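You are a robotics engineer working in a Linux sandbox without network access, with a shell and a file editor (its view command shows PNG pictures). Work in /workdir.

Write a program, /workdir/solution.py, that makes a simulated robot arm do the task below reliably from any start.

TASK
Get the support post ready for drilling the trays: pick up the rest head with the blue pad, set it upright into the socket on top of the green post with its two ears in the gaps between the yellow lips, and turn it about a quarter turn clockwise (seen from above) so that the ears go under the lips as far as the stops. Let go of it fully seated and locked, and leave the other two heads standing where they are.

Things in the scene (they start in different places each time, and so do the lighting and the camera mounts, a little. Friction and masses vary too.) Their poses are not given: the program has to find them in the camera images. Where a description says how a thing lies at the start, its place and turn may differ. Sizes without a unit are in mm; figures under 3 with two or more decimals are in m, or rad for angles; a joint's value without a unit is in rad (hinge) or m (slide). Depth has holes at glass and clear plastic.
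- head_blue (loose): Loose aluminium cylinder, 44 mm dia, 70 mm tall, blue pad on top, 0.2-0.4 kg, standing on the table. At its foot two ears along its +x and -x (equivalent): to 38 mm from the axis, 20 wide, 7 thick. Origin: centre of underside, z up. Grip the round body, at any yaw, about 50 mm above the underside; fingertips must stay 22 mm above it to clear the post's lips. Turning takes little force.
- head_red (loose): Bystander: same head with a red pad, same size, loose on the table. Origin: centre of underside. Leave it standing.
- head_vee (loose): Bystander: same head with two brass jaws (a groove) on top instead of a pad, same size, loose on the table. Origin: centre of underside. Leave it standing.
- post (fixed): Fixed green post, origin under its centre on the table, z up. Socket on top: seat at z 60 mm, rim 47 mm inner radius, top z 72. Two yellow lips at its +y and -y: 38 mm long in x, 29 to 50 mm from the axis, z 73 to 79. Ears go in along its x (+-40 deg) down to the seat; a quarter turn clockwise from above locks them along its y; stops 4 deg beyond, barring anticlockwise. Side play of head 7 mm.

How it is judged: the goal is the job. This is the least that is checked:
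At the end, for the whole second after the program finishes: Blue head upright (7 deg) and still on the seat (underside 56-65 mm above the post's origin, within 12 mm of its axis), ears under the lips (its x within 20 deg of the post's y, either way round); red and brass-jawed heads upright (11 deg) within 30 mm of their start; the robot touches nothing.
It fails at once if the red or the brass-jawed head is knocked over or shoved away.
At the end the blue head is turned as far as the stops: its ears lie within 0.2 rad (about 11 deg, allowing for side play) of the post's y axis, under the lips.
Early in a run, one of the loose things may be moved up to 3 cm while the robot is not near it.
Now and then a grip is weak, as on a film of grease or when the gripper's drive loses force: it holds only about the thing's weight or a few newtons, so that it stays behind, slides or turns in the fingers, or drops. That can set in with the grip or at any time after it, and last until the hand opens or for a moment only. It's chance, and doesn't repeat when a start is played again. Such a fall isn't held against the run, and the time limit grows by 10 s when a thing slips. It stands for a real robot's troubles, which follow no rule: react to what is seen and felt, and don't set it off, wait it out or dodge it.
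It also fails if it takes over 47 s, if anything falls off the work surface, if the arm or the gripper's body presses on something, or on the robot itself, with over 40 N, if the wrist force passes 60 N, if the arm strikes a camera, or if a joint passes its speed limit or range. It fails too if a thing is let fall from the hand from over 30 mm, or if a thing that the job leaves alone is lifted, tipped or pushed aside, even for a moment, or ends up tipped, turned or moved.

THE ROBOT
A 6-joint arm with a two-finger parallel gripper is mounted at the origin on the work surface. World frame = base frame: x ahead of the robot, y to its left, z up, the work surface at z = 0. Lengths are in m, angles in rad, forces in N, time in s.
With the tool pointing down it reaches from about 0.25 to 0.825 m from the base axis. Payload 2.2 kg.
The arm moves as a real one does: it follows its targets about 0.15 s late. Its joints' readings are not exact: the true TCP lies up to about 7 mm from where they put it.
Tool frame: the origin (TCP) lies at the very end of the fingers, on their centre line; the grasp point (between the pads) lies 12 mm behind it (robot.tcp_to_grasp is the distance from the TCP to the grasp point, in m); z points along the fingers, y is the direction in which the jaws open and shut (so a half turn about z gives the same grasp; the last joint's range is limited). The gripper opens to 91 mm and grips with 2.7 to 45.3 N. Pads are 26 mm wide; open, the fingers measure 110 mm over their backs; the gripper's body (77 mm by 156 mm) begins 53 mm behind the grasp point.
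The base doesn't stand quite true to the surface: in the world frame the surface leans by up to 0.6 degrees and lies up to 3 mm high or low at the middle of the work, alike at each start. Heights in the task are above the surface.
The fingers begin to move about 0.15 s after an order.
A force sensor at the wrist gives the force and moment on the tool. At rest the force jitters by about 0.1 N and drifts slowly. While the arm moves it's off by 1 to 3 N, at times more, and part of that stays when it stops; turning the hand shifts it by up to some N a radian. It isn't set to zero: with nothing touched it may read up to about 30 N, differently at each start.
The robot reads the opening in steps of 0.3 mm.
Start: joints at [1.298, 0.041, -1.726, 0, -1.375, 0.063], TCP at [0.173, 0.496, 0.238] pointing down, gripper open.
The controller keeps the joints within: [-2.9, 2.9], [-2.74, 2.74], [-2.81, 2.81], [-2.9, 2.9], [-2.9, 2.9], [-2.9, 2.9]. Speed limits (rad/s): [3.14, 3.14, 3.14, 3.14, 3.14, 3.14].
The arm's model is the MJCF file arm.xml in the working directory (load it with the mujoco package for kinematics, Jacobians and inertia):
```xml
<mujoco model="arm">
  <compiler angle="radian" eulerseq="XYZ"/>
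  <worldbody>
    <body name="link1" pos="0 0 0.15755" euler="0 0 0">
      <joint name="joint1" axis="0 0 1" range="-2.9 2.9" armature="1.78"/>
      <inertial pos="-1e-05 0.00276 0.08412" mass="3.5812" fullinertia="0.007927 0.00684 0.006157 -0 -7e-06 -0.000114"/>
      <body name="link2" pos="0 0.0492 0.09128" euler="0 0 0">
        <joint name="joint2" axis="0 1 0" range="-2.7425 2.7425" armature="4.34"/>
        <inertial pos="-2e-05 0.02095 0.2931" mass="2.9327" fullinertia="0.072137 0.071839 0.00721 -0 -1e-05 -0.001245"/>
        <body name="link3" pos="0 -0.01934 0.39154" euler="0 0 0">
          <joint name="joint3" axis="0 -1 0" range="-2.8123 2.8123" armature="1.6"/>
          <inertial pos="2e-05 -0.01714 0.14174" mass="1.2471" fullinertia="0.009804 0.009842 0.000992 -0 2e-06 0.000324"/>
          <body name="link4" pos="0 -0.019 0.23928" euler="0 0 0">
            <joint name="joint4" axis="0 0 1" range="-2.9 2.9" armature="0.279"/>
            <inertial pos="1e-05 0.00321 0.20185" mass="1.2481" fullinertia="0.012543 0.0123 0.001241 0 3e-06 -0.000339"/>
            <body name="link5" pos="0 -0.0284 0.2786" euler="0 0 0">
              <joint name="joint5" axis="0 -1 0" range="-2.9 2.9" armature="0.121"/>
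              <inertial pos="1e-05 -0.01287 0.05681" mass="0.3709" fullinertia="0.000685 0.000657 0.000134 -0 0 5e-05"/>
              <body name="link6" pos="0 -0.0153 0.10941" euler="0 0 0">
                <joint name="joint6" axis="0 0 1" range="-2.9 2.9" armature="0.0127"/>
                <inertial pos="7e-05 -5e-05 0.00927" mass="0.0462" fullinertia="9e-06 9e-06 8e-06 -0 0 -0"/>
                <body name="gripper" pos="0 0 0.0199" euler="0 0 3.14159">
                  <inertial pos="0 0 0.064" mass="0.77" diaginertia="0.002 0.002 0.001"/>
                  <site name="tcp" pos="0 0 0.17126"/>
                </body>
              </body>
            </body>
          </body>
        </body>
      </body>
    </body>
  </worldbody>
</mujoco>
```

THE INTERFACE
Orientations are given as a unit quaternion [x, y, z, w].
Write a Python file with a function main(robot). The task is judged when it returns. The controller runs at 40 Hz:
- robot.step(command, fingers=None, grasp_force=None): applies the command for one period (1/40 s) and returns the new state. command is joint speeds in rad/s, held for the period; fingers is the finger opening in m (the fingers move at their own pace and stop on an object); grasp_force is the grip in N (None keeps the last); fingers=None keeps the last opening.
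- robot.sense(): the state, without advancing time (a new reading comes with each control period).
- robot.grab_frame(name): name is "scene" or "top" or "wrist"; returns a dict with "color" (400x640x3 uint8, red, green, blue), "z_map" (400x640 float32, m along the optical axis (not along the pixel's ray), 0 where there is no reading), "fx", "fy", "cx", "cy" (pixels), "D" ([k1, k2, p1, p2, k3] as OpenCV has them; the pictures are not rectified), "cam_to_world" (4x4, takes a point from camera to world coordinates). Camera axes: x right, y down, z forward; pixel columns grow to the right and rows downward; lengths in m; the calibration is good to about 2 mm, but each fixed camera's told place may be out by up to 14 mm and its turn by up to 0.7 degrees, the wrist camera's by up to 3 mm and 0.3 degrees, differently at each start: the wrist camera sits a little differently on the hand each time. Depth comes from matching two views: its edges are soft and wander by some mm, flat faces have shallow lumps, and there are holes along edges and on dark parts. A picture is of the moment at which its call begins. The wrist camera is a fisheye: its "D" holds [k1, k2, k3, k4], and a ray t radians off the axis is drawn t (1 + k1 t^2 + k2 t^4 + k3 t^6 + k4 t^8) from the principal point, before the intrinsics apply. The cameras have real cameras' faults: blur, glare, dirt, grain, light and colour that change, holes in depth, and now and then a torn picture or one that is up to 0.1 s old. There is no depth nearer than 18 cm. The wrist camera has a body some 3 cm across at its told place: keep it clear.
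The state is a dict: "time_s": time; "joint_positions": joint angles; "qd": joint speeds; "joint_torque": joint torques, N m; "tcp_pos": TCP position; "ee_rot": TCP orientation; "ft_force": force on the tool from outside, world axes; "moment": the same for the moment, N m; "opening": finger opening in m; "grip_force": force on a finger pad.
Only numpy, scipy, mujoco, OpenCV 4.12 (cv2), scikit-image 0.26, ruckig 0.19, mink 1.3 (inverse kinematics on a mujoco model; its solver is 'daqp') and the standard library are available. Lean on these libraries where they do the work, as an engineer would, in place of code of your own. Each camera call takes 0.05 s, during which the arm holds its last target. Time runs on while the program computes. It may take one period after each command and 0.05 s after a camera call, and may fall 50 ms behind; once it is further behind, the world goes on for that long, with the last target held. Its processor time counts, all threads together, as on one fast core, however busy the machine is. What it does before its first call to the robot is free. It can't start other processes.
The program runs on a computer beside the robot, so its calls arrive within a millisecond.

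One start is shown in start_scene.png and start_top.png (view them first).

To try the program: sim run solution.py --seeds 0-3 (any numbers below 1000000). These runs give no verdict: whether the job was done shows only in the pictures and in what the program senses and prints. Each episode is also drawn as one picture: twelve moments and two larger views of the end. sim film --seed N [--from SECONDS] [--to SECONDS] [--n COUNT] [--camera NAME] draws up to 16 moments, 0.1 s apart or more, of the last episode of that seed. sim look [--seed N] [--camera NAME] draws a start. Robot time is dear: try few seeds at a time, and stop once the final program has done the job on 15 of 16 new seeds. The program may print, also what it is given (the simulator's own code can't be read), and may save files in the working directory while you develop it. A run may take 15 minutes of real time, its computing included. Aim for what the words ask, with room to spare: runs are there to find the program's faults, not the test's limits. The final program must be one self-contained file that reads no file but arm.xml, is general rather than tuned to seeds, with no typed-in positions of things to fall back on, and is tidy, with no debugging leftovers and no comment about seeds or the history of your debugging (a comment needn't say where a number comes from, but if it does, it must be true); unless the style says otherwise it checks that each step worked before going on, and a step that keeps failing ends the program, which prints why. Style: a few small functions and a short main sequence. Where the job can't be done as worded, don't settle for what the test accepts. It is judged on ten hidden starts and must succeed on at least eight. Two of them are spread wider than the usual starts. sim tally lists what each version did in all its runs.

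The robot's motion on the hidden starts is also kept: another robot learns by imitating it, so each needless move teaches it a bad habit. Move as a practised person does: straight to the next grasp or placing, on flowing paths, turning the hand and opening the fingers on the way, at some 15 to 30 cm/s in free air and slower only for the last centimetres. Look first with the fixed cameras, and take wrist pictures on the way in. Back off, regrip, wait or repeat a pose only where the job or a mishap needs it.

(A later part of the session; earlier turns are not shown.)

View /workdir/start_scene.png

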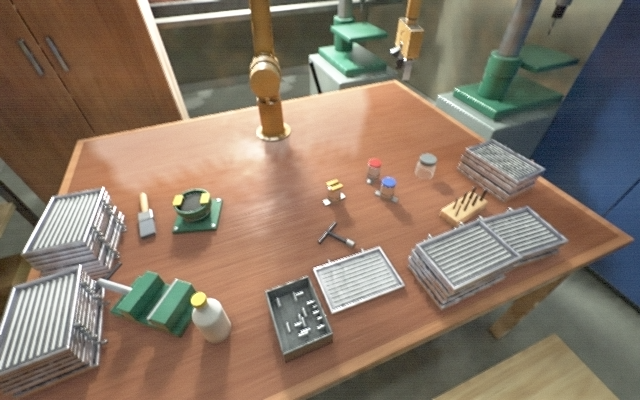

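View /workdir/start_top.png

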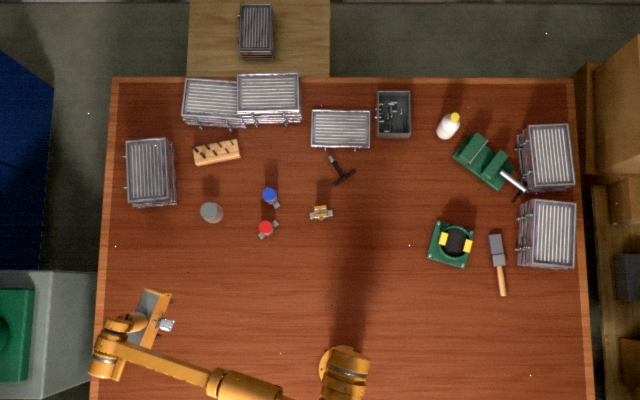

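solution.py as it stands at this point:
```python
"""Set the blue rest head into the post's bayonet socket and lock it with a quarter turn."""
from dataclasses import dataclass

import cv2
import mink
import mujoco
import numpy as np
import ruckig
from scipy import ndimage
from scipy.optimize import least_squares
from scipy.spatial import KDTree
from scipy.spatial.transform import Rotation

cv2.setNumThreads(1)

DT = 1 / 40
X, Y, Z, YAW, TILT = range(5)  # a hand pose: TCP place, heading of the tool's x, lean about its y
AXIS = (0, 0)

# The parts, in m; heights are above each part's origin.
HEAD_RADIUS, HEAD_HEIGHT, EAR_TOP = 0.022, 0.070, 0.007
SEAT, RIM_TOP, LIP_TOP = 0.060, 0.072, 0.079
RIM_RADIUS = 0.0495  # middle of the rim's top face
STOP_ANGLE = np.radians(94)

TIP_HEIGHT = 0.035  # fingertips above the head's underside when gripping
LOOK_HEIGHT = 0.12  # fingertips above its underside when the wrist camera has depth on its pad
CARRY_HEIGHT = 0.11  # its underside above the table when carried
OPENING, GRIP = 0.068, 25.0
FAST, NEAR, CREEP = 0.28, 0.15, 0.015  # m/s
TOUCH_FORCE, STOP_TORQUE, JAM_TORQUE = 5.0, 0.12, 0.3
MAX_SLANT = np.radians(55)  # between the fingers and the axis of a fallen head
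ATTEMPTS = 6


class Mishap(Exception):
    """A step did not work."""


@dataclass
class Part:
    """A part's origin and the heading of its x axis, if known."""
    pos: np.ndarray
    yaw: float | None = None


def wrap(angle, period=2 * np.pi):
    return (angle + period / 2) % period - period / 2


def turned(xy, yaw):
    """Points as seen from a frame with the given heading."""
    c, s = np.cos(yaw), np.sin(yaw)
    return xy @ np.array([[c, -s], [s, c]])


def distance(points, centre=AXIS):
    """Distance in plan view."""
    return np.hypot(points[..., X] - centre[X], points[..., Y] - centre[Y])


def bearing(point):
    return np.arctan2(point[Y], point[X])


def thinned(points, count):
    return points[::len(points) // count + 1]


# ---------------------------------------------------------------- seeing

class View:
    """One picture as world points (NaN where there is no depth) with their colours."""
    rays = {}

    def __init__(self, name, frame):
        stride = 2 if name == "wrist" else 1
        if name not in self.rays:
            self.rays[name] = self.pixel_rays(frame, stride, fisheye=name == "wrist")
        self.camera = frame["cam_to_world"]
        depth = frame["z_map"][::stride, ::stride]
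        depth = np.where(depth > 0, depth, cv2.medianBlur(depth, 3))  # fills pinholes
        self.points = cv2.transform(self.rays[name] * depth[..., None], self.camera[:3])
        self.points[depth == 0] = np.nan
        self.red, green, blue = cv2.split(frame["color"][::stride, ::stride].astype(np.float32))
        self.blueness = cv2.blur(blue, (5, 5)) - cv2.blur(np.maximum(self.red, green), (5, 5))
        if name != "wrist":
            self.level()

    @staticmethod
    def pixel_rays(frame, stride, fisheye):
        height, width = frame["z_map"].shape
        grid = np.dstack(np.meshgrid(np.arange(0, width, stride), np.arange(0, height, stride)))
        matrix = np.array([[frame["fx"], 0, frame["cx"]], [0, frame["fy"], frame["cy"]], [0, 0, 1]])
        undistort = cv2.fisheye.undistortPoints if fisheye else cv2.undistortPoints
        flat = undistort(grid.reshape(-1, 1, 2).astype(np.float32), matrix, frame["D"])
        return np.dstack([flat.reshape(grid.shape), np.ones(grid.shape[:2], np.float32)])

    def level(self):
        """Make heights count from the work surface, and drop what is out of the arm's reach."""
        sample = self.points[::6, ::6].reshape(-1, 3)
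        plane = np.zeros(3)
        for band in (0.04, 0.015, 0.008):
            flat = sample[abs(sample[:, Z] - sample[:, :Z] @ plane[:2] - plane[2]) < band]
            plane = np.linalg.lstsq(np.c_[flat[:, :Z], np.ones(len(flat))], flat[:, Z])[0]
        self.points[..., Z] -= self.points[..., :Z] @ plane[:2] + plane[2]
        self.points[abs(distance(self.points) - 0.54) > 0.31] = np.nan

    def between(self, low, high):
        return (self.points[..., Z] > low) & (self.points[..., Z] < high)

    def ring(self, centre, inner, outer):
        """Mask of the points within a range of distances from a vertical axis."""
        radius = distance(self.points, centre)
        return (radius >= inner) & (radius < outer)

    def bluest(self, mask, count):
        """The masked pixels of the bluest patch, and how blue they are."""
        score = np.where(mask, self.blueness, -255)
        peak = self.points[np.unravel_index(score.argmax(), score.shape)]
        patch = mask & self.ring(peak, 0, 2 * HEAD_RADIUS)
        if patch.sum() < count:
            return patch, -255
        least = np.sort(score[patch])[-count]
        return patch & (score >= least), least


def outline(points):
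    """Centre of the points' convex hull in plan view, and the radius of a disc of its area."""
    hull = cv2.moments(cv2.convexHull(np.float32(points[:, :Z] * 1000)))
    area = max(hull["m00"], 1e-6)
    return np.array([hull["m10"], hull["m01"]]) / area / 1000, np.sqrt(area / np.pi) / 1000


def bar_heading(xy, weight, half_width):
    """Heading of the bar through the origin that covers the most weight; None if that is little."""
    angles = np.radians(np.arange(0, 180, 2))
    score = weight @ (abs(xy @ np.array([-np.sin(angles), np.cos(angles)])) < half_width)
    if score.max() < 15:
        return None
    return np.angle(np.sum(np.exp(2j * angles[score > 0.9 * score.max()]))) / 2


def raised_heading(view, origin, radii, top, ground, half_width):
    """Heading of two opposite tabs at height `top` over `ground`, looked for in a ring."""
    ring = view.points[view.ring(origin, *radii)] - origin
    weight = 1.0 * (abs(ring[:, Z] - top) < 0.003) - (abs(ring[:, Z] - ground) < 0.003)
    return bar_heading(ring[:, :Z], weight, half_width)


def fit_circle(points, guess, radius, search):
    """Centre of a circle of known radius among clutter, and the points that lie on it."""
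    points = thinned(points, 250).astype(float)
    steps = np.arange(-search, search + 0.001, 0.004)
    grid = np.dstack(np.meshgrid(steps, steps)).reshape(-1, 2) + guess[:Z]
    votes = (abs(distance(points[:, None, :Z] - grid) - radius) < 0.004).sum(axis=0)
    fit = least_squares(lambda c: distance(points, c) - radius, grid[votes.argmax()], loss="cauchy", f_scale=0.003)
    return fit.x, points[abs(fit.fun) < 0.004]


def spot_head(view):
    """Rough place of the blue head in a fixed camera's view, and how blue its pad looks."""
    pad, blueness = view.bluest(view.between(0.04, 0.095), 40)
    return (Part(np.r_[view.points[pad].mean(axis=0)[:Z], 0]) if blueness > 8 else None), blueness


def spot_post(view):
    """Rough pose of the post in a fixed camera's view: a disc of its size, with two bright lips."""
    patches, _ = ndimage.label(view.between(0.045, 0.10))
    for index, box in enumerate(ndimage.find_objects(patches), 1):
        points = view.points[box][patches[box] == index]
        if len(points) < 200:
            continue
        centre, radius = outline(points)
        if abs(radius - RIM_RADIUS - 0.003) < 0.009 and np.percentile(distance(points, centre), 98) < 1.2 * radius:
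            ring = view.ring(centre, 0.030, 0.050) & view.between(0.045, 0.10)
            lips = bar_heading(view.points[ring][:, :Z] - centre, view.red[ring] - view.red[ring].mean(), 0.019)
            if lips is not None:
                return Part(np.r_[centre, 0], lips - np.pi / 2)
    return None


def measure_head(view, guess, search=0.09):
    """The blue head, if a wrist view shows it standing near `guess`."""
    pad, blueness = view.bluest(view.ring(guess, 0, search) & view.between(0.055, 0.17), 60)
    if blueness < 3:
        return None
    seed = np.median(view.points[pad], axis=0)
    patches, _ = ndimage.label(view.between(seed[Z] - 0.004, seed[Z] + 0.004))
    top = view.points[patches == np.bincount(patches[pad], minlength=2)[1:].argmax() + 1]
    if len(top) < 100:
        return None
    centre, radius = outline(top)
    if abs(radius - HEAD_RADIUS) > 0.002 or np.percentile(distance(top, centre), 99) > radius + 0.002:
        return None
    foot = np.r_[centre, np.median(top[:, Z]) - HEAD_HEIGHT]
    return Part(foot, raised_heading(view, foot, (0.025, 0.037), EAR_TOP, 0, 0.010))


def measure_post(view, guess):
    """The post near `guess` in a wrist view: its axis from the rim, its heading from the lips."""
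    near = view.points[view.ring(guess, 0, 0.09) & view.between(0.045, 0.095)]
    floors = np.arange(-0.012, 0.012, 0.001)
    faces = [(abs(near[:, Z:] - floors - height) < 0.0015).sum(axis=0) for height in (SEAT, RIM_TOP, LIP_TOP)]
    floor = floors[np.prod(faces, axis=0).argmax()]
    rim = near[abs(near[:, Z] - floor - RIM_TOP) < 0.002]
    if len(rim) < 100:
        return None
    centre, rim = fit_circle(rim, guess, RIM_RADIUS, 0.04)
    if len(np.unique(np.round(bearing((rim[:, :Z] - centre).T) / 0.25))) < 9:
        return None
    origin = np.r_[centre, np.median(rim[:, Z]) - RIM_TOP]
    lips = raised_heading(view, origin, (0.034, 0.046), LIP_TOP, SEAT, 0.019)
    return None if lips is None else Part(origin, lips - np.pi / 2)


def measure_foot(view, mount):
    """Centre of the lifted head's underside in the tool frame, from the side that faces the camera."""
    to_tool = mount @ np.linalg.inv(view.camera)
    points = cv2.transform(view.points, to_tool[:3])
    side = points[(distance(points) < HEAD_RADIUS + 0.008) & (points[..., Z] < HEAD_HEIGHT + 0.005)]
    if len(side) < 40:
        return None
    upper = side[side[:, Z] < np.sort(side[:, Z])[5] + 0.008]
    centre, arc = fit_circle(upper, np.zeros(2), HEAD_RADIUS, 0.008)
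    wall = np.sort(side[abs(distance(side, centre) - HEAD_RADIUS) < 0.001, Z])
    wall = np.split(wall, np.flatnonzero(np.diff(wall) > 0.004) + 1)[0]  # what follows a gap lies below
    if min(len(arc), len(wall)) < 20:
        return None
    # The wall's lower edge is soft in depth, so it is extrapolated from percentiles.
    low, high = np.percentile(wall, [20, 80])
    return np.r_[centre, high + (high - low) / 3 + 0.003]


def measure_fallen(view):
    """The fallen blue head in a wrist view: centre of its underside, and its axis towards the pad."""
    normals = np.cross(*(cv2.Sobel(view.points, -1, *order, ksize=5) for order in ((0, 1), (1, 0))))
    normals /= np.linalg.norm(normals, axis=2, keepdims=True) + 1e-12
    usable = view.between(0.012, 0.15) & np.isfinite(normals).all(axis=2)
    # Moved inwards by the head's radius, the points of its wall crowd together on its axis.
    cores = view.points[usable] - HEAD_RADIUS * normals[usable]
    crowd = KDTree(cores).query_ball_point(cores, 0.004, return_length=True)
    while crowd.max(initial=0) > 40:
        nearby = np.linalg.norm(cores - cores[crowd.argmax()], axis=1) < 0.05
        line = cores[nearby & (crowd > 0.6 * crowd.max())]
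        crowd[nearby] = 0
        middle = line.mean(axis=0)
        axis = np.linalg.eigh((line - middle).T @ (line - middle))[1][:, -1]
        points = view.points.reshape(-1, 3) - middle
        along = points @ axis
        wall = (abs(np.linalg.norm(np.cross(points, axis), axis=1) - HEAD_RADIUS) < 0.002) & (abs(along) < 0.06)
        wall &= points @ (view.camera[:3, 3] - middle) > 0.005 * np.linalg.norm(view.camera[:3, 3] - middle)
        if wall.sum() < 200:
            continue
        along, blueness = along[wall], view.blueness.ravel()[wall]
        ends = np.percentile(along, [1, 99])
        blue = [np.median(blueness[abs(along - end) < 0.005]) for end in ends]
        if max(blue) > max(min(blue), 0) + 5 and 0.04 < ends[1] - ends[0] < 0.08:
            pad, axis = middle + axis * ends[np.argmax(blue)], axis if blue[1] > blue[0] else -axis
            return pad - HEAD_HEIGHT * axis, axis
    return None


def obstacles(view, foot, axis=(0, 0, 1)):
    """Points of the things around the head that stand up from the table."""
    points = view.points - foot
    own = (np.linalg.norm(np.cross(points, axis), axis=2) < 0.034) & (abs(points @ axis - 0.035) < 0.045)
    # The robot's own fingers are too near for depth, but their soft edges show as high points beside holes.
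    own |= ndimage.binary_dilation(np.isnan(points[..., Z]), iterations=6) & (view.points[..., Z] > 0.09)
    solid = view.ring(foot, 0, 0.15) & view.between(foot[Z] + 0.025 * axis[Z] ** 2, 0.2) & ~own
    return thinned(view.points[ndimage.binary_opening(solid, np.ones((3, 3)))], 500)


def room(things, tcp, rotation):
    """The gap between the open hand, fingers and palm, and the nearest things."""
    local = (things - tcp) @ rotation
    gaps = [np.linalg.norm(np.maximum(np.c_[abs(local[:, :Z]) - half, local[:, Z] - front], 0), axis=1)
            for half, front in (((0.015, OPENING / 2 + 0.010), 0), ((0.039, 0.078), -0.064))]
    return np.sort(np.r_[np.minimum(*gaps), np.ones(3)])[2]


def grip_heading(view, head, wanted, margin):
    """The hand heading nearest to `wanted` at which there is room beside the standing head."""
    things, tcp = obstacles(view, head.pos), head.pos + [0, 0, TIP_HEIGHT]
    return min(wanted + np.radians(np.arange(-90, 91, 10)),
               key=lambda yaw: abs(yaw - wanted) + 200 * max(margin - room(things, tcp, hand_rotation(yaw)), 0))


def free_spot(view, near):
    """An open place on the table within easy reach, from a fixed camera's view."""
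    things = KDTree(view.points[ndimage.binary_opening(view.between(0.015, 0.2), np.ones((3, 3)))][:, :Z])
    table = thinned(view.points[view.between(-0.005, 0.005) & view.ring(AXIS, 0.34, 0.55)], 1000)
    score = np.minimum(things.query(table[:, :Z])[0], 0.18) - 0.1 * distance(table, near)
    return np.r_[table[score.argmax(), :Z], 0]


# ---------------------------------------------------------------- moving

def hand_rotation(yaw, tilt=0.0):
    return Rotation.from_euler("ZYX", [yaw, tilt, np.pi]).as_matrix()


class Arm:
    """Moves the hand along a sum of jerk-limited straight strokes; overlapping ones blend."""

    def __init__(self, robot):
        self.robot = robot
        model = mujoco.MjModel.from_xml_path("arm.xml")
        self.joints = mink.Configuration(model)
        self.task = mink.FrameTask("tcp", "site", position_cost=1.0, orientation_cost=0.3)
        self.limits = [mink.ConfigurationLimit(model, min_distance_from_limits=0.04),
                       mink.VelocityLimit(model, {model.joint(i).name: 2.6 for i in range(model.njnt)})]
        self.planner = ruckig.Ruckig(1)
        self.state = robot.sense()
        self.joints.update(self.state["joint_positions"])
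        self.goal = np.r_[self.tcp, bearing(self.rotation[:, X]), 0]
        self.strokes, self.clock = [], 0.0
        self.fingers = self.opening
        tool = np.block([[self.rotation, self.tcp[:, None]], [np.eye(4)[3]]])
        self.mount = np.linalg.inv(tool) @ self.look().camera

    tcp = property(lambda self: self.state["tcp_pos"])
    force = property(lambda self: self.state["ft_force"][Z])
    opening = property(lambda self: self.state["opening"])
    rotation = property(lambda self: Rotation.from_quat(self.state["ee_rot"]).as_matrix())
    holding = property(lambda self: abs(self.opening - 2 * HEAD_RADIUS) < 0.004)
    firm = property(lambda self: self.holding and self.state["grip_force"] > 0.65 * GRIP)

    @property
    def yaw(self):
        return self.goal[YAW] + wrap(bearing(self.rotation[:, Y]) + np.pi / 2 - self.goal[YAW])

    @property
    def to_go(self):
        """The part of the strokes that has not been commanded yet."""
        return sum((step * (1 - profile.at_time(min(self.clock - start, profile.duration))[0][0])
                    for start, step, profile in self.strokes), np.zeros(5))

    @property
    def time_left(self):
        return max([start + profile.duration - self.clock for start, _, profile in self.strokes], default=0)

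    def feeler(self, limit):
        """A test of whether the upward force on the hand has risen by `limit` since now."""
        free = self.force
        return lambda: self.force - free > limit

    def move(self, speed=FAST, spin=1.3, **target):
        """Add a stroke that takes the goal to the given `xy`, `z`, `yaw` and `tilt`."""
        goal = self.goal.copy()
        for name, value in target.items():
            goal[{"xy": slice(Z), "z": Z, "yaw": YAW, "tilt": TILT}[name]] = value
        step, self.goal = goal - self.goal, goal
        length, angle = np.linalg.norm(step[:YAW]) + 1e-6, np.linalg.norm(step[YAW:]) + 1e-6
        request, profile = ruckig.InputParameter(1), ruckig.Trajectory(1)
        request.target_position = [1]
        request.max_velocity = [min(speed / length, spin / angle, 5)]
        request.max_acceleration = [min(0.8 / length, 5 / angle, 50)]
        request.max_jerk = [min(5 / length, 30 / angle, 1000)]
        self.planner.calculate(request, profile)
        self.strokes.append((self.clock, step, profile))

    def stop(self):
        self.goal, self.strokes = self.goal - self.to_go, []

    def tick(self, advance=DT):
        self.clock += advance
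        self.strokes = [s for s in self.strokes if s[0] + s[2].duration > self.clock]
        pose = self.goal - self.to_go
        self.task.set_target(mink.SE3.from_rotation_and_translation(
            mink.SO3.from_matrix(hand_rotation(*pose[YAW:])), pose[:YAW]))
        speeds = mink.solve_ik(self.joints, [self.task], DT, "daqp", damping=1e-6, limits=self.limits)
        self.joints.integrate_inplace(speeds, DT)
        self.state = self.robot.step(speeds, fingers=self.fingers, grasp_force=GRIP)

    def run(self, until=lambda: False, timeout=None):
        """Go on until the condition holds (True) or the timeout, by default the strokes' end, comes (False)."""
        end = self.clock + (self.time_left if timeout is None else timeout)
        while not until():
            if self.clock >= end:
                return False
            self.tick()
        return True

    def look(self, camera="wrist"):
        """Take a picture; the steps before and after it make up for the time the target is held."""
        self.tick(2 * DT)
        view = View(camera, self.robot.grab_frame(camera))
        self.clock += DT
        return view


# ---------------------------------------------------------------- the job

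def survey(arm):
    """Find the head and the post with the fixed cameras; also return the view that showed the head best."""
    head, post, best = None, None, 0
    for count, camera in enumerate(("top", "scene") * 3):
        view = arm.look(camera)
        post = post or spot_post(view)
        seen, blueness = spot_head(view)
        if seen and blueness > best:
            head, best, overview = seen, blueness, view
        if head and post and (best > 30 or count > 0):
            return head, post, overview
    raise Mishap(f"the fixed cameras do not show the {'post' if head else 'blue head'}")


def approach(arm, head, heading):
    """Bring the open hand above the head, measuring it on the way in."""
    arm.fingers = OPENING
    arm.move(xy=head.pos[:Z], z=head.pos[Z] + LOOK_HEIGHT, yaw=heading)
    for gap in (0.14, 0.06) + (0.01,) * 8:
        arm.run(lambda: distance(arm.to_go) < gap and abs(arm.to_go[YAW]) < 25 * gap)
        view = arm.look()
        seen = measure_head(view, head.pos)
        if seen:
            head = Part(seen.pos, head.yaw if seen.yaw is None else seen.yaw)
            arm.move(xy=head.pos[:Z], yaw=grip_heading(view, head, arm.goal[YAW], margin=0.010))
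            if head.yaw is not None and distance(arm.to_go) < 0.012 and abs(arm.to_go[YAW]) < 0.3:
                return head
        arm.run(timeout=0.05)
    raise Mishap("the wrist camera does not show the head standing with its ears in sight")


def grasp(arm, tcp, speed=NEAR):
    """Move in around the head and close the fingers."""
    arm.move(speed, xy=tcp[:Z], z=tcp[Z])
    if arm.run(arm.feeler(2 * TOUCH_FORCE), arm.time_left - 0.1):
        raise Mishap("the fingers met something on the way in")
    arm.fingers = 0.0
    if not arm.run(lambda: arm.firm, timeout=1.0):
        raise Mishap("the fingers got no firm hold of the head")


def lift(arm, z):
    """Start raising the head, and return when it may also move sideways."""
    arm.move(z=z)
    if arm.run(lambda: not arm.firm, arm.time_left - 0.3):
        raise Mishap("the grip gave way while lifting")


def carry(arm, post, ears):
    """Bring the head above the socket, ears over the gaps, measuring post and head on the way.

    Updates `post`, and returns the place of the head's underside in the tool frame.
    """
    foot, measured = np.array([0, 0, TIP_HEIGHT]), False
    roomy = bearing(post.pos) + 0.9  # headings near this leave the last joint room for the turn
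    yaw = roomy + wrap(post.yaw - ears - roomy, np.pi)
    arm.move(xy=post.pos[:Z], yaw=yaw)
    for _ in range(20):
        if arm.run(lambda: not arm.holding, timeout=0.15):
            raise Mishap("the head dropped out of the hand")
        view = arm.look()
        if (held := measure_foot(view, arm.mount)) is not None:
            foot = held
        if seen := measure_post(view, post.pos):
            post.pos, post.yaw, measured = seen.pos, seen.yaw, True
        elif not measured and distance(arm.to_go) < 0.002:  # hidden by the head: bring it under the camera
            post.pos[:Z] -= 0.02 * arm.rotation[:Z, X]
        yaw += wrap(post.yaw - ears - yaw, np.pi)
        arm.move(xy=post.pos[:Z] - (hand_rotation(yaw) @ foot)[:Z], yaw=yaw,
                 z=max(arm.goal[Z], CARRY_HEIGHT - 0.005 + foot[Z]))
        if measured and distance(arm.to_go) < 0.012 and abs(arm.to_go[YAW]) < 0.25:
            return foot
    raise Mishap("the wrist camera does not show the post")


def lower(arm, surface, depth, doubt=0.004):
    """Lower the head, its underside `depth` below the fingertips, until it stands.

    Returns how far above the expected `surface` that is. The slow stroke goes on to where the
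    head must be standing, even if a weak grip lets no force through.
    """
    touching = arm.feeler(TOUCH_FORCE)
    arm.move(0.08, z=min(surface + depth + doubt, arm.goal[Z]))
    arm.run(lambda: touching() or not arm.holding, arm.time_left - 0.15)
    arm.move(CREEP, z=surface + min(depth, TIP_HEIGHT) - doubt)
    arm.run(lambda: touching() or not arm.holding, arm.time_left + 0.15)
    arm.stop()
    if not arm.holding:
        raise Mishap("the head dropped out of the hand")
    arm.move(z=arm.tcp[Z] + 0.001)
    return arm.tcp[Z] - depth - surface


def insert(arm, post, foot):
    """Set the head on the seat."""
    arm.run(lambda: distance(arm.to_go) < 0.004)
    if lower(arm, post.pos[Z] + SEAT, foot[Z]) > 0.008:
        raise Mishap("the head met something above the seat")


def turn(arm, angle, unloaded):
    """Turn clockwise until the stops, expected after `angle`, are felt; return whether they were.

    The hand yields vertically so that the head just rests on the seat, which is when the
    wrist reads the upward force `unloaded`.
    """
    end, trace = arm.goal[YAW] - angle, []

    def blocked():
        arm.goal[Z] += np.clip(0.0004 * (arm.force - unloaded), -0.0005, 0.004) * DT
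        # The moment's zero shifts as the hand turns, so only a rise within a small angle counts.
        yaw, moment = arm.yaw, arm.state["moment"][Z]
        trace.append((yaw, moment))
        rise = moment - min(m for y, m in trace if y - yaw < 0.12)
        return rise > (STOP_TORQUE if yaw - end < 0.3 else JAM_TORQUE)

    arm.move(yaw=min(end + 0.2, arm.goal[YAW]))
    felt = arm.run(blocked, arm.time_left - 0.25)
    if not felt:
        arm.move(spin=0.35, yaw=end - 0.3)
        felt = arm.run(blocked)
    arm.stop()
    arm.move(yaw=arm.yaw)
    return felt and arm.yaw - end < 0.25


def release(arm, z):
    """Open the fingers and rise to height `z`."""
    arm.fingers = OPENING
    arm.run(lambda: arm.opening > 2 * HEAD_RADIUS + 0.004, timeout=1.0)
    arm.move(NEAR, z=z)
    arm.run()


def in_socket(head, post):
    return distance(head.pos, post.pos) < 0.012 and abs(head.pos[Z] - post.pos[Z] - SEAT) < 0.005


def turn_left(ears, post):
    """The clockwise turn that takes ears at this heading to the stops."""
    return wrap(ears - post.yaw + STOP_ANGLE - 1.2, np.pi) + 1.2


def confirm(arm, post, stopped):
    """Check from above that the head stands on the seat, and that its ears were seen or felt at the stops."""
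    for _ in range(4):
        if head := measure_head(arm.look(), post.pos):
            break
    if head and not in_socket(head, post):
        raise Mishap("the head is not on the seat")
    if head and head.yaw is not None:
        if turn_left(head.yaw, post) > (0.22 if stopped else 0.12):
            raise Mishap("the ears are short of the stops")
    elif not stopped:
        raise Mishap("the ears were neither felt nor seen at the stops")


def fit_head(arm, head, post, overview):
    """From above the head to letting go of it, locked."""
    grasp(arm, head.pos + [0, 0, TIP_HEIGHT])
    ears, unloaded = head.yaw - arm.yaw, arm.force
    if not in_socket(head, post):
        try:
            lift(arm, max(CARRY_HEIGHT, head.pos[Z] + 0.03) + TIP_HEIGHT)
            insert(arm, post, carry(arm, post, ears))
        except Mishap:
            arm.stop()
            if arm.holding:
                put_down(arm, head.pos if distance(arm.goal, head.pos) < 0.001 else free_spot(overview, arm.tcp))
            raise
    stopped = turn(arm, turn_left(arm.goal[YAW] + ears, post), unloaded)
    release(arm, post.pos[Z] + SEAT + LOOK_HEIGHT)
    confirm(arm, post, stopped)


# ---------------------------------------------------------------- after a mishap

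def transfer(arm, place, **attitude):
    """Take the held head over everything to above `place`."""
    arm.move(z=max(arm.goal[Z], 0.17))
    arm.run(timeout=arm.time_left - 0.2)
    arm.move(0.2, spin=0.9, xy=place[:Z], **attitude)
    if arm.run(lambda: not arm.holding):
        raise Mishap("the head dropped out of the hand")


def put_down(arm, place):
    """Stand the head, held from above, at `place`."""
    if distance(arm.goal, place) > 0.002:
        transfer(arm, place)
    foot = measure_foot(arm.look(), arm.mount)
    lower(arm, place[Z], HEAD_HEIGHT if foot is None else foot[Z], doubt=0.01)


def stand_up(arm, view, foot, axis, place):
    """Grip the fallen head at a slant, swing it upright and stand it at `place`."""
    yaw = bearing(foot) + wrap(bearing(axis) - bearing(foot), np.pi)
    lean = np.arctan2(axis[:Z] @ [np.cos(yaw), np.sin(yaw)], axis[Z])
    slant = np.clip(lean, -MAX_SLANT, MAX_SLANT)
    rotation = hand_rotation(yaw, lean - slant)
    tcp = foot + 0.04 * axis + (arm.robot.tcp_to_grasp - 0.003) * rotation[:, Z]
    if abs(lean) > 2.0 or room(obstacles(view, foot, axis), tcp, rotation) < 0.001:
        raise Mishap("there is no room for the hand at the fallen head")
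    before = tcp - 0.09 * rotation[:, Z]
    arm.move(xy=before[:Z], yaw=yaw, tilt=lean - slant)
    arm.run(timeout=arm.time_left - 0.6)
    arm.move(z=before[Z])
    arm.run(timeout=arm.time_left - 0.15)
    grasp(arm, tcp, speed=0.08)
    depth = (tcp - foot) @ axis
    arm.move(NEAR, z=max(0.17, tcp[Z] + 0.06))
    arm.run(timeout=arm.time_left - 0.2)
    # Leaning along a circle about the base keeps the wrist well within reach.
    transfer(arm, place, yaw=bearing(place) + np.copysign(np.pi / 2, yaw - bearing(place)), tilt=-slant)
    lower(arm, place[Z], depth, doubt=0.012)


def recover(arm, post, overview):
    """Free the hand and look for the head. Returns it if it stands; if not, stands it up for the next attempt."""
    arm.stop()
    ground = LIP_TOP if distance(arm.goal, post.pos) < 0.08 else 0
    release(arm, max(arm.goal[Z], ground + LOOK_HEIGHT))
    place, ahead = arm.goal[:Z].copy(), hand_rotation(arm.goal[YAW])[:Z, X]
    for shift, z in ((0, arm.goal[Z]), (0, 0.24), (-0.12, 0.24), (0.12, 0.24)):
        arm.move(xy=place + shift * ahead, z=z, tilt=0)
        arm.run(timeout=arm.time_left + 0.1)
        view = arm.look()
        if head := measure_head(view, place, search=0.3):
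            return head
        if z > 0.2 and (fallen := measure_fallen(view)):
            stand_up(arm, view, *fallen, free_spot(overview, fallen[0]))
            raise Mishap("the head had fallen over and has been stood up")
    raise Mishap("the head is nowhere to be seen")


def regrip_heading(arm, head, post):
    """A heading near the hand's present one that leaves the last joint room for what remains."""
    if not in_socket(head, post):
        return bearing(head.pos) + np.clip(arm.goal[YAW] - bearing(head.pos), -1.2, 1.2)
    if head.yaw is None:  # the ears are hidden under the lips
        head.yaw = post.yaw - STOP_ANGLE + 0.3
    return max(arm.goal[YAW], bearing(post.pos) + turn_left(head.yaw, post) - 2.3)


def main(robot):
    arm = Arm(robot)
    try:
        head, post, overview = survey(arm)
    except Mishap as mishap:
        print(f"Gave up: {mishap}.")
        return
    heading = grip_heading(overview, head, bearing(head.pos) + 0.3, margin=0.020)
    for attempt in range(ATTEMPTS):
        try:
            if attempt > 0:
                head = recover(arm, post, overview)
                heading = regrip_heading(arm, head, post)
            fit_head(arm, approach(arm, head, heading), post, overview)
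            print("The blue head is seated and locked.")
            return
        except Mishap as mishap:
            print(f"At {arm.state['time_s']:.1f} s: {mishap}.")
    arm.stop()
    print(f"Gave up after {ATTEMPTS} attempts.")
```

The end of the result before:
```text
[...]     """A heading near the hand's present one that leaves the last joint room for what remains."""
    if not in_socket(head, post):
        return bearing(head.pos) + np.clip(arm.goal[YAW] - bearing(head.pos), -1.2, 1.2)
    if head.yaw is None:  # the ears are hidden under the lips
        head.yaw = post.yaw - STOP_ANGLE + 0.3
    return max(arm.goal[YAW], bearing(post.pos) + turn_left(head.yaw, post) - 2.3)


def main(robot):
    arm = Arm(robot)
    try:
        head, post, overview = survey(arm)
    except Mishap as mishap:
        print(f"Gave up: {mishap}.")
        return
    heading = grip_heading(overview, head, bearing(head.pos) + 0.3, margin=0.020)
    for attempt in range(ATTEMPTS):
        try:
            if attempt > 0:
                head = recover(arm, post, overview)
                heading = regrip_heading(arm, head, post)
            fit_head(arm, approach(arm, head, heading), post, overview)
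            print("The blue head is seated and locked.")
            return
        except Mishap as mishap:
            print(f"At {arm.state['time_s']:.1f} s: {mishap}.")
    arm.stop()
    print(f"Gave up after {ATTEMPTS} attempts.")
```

```bash
cd /workdir; python - <<'E'
s=open('solution.py').read()
def rep(a,b):
    global s
    assert s.count(a)==1,(a,s.count(a)); s=s.replace(a,b)
a=s.index("def turned(");b=s.index("def distance(");s=s[:a]+s[b:]
rep('''def measure_head(view, guess, search=0.09):
    """The blue head, if a wrist view shows it standing near `guess`."""
    pad, blueness = view.bluest(view.ring(guess, 0, search) & view.between(0.055, 0.17), 60)
    if blueness < 3:
        return None
''','''def measure_head(view, guess=None):
    """The blue head, if a wrist view shows it standing near `guess` or, without a guess, anywhere."""
    high = view.between(0.055, 0.17)
    pad, blueness = view.bluest(high if guess is None else high & view.ring(guess, 0, 0.09), 60)
    if blueness < 3:
        if guess is None:
            return None
        pad, blueness = view.bluest(high & view.ring(guess, 0, 0.02), 60)
        if blueness < -8:  # right where it is expected, the pad may be white with glare, but not red
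            return None
''')
rep("measure_head(view, place, search=0.3)","measure_head(view)")
rep("view.between(0.045, 0.095)]\n    floors = np.arange(-0.012, 0.012, 0.001)","view.between(0.04, 0.10)]\n    floors = np.arange(-0.015, 0.015, 0.001)")
rep('''    if lower(arm, post.pos[Z] + SEAT, foot[Z]) > 0.008:
        raise Mishap("the head met something above the seat")
''','''    seat = post.pos[Z] + SEAT
    if lower(arm, seat, foot[Z]) > 0.008:
        foot = measure_foot(arm.look(), arm.mount)  # it may only have slid down in the fingers
        if foot is None or arm.tcp[Z] - foot[Z] - seat > 0.008:
            raise Mishap("the head met something above the seat")
''')
rep("def turn_left(","def turn_to_stops(");s=s.replace("turn_left(","turn_to_stops(")
rep("CREEP = 0.28, 0.15, 0.015  # m/s","CREEP = 0.28, 0.15, 0.015  # m/s")
rep("OPENING, GRIP = 0.068, 25.0","OPENING, GRIP = 0.068, 25.0  # m, N")
rep("= 5.0, 0.12, 0.3","= 5.0, 0.12, 0.3  # N, N m, N m")
rep("AXIS = (0, 0)","AXIS = (0, 0)  # a frame's own z axis, in plan view")
rep('''    def stop(self):
''','''    def stop(self):
        """Drop what is left of the strokes."""
''')
rep('''    def tick(self, advance=DT):
''','''    def tick(self, advance=DT):
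        """Command one control period."""
''')
open('solution.py','w').write(s)
E
python - <<'E'
import sys,pickle; sys.path.insert(0,'/workdir')
from solution import *
mount=np.array([[ 0.0005,-0.9567,-0.2909,0.0792],[1,0.0002,0.0009,-0.0054],[-0.0008,-0.2909,0.9567,-0.1522],[0,0,0,1]])
log,fr=pickle.load(open('/workdir/data/run_23358146.pkl','rb'))
for n,s,f in fr:
    if n=='wrist' and s['grip_force']<1: print(s['time_s'],measure_head(View(n,f)))
E
cd /workdir; sim run solution.py --seeds 100-107
```

```text
0.025 None
2.1833 Part(pos=array([0.6000848 , 0.15050522, 0.00369634]), yaw=np.float64(1.4660765716752369))
2.4833 Part(pos=array([0.60004026, 0.15079302, 0.00370467]), yaw=np.float64(1.4486232791552935))
2.7083 Part(pos=array([0.60041884, 0.1511146 , 0.00366464]), yaw=np.float64(1.4660765716752369))
5.9083 Part(pos=array([ 0.59126792, -0.09835922,  0.01346648]), yaw=None)
7.2083 Part(pos=array([ 0.59458762, -0.1040624 ,  0.00075044]), yaw=np.float64(-0.8028514559173915))
7.2833 Part(pos=array([ 0.59481693, -0.10358072,  0.00076904]), yaw=np.float64(-0.767944870877505))
7.5833 Part(pos=array([ 0.59478909, -0.10374648,  0.00071358]), yaw=np.float64(-0.7853981633974482))
7.9083 Part(pos=array([ 0.59470347, -0.10254705,  0.00102254]), yaw=np.float64(-0.767944870877505))
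15.2333 Part(pos=array([ 0.56171321, -0.24103299,  0.05983963]), yaw=np.float64(1.0821041362364843))
seed 100: ran (12.65 s, 0.2 s of it while the program computed)
  peaks (forces smoothed over 0.04 s; joint_speed as a share of its limit): {'wrist_N': 6.92, 'joint_speed': 0.41}
  printed:
    The blue head is seated and locked.
seed 101: ran (11.79 s, 0.09 s of it while the program computed)
  peaks (forces smoothed over 0.04 s; joint_speed as a share of its limit): {'wrist_N': 8.02, 'joint_speed': 0.41}
  printed:
    The blue head is seated and locked.
seed 102: ran (17.02 s, 0.29 s of it while the program computed)
  peaks (forces smoothed over 0.04 s; joint_speed as a share of its limit): {'wrist_N': 7.59, 'joint_speed': 0.42}
  printed:
    At 6.2 s: the grip gave way while lifting.
    The blue head is seated and locked.
seed 103: ran (11.62 s, 0.1 s of it while the program computed)
  peaks (forces smoothed over 0.04 s; joint_speed as a share of its limit): {'wrist_N': 7.79, 'joint_speed': 0.42}
  printed:
    The blue head is seated and locked.
seed 104: ran (11.83 s, 0.11 s of it while the program computed)
  peaks (forces smoothed over 0.04 s; joint_speed as a share of its limit): {'wrist_N': 5.8, 'joint_speed': 0.41}
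  printed:
    The blue head is seated and locked.
seed 105: ran (11.77 s, 0.09 s of it while the program computed)
  peaks (forces smoothed over 0.04 s; joint_speed as a share of its limit): {'wrist_N': 10.59, 'joint_speed': 0.6}
  printed:
    The blue head is seated and locked.
seed 106: ran (12.44 s, 0.09 s of it while the program computed)
  peaks (forces smoothed over 0.04 s; joint_speed as a share of its limit): {'wrist_N': 9.78, 'joint_speed': 0.41}
  printed:
    The blue head is seated and locked.
seed 107: ran (11.75 s, 0.12 s of it while the program computed)
  peaks (forces smoothed over 0.04 s; joint_speed as a share of its limit): {'wrist_N': 7.76, 'joint_speed': 0.42}
  printed:
    The blue head is seated and locked.
seed 100 drawn, picture: /workdir/pics/film_40_100.png
seed 101 drawn, picture: /workdir/pics/film_40_101.png
seed 102 drawn, picture: /workdir/pics/film_40_102.png
seed 103 drawn, picture: /workdir/pics/film_40_103.png
seed 104 drawn, picture: /workdir/pics/film_40_104.png
seed 105 drawn, picture: /workdir/pics/film_40_105.png
seed 106 drawn, picture: /workdir/pics/film_40_106.png
seed 107 drawn, picture: /workdir/pics/film_40_107.png
8 run
```

```bash
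cd /workdir; sim run solution.py --seeds 108-115; cat > dev/m.py <<'E'
import cv2,glob,numpy as np,sys
for k,seeds in enumerate((range(100,108),range(108,116))):
    o=[]
    for s in seeds:
        im=cv2.imread(sorted(glob.glob(f'pics/film_*_{s}.png'))[-1])
        t=np.hstack([im[755:985,180:430],cv2.resize(im[0:225,0:300][40:200,20:290],(388,230)),cv2.resize(im[450:675,900:1200][40:200,20:290],(388,230))])
        cv2.putText(t,str(s),(5,20),0,.7,(255,255,255),2);o.append(t)
    cv2.imwrite(f'pics/m{k}.png',np.vstack([np.hstack(o[i:i+2]) for i in range(0,8,2)]))
E
python dev/m.py
```

View /workdir/pics/m0.png

View /workdir/pics/m1.png

```text
seed 108: ran (12.01 s, 0.23 s of it while the program computed)
  peaks (forces smoothed over 0.04 s; joint_speed as a share of its limit): {'wrist_N': 9.83, 'joint_speed': 0.42}
  printed:
    The blue head is seated and locked.
seed 109: ran (11.24 s, 0.09 s of it while the program computed)
  peaks (forces smoothed over 0.04 s; joint_speed as a share of its limit): {'wrist_N': 7.31, 'joint_speed': 0.59}
  printed:
    The blue head is seated and locked.
seed 110: ran (11.42 s, 0.24 s of it while the program computed)
  peaks (forces smoothed over 0.04 s; joint_speed as a share of its limit): {'wrist_N': 6.67, 'joint_speed': 0.42}
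  printed:
    The blue head is seated and locked.
seed 111: ran (12.13 s, 0.11 s of it while the program computed)
  peaks (forces smoothed over 0.04 s; joint_speed as a share of its limit): {'wrist_N': 9.04, 'joint_speed': 0.42}
  printed:
    The blue head is seated and locked.
seed 112: ran (11.76 s, 0.23 s of it while the program computed)
  peaks (forces smoothed over 0.04 s; joint_speed as a share of its limit): {'wrist_N': 10.6, 'joint_speed': 0.57}
  printed:
    The blue head is seated and locked.
seed 113: ran (17.53 s, 0.08 s of it while the program computed)
  peaks (forces smoothed over 0.04 s; joint_speed as a share of its limit): {'wrist_N': 9.07, 'joint_speed': 0.41}
  printed:
    At 5.4 s: the grip gave way while lifting.
    The blue head is seated and locked.
seed 114: ran (13.12 s, 0.15 s of it while the program computed)
  peaks (forces smoothed over 0.04 s; joint_speed as a share of its limit): {'wrist_N': 6.65, 'joint_speed': 0.41}
  printed:
    The blue head is seated and locked.
seed 115: ran (11.52 s, 0.09 s of it while the program computed)
  peaks (forces smoothed over 0.04 s; joint_speed as a share of its limit): {'wrist_N': 7.59, 'joint_speed': 0.42}
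  printed:
    The blue head is seated and locked.
seed 108 drawn, picture: /workdir/pics/film_48_108.png
seed 109 drawn, picture: /workdir/pics/film_48_109.png
seed 110 drawn, picture: /workdir/pics/film_48_110.png
seed 111 drawn, picture: /workdir/pics/film_48_111.png
seed 112 drawn, picture: /workdir/pics/film_48_112.png
seed 113 drawn, picture: /workdir/pics/film_48_113.png
seed 114 drawn, picture: /workdir/pics/film_48_114.png
seed 115 drawn, picture: /workdir/pics/film_48_115.png
8 run
```

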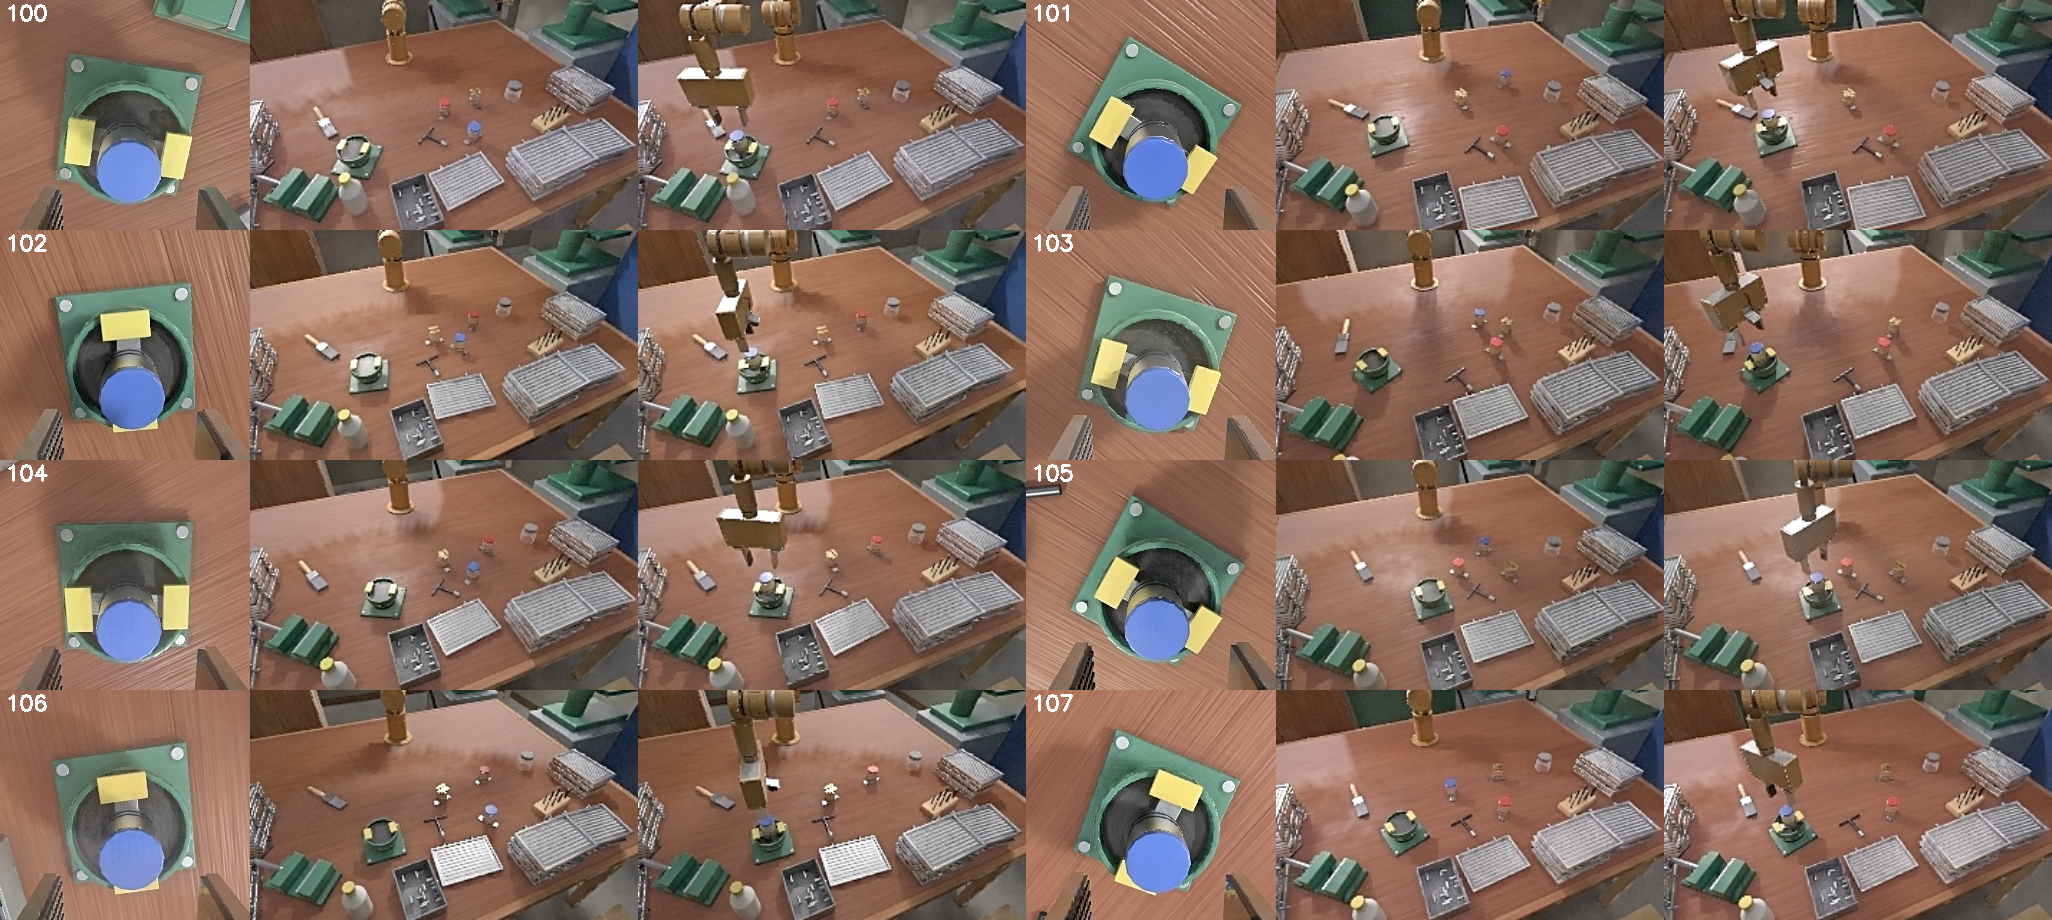

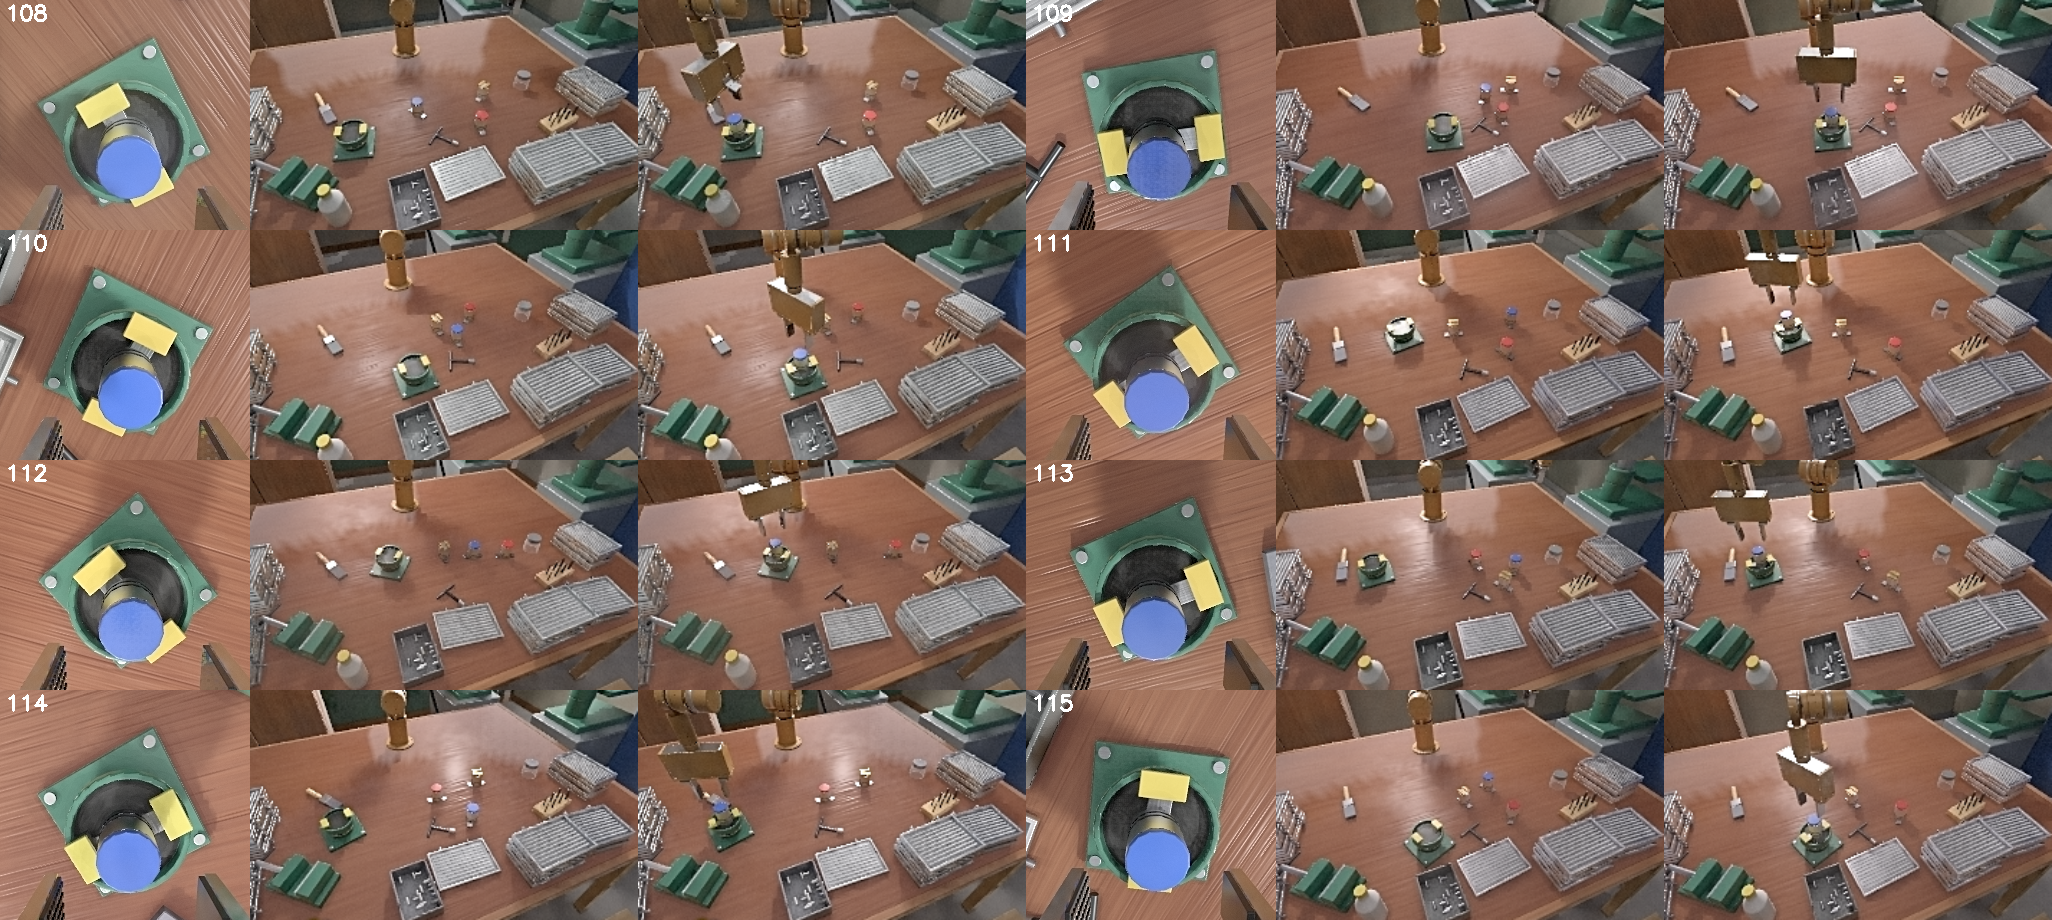

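```bash
cd /workdir; sim tally | tail -20; rm -rf data __pycache__; grep -n -i -e seed -e DBG -e 'print(' solution.py
```

```text
version 1, dev/cap.py: 6 runs, on seeds 0-5; peak wrist force 0 N, highest fall 0 mm, largest shift of a thing to be left alone 0 mm
version 2, dev/probe.py: 1 runs, on seeds 1; peak wrist force 2 N, highest fall 0 mm, largest shift of a thing to be left alone 0 mm
version 3, dev/t.py: 2 runs, on seeds 0-1; peak wrist force 14 N, highest fall 0 mm, largest shift of a thing to be left alone 0 mm
version 4, dev/t.py: 4 runs, on seeds 2-5; peak wrist force 17 N, highest fall 0 mm, largest shift of a thing to be left alone 0 mm
version 5, dev/t.py: 4 runs, on seeds 6-9; peak wrist force 10 N, highest fall 15 mm, largest shift of a thing to be left alone 0 mm
version 6, dev/t.py: 4 runs, on seeds 10-13; peak wrist force 9 N, highest fall 92 mm, largest shift of a thing to be left alone 0 mm
version 7, dev/t.py: 3 runs, on seeds 12-14; peak wrist force 12 N, highest fall 72 mm, largest shift of a thing to be left alone 6 mm
version 8, dev/t.py: 6 runs, on seeds 15-20; peak wrist force 9 N, highest fall 0 mm, largest shift of a thing to be left alone 0 mm
version 9, dev/t.py: 1 runs, on seeds 19; peak wrist force 41 N, highest fall 0 mm, largest shift of a thing to be left alone 0 mm
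version 10, dev/t.py: 1 runs, on seeds 12; peak wrist force 10 N, highest fall 72 mm, largest shift of a thing to be left alone 0 mm
version 11, solution.py as it stands: 16 runs, on seeds 100-115; peak wrist force 11 N, highest fall 0 mm, largest shift of a thing to be left alone 0 mm
187:    seed = np.median(view.points[pad], axis=0)
188:    patches, _ = ndimage.label(view.between(seed[Z] - 0.004, seed[Z] + 0.004))
648:        print(f"Gave up: {mishap}.")
657:            print("The blue head is seated and locked.")
660:            print(f"At {arm.state['time_s']:.1f} s: {mishap}.")
662:    print(f"Gave up after {ATTEMPTS} attempts.")
```

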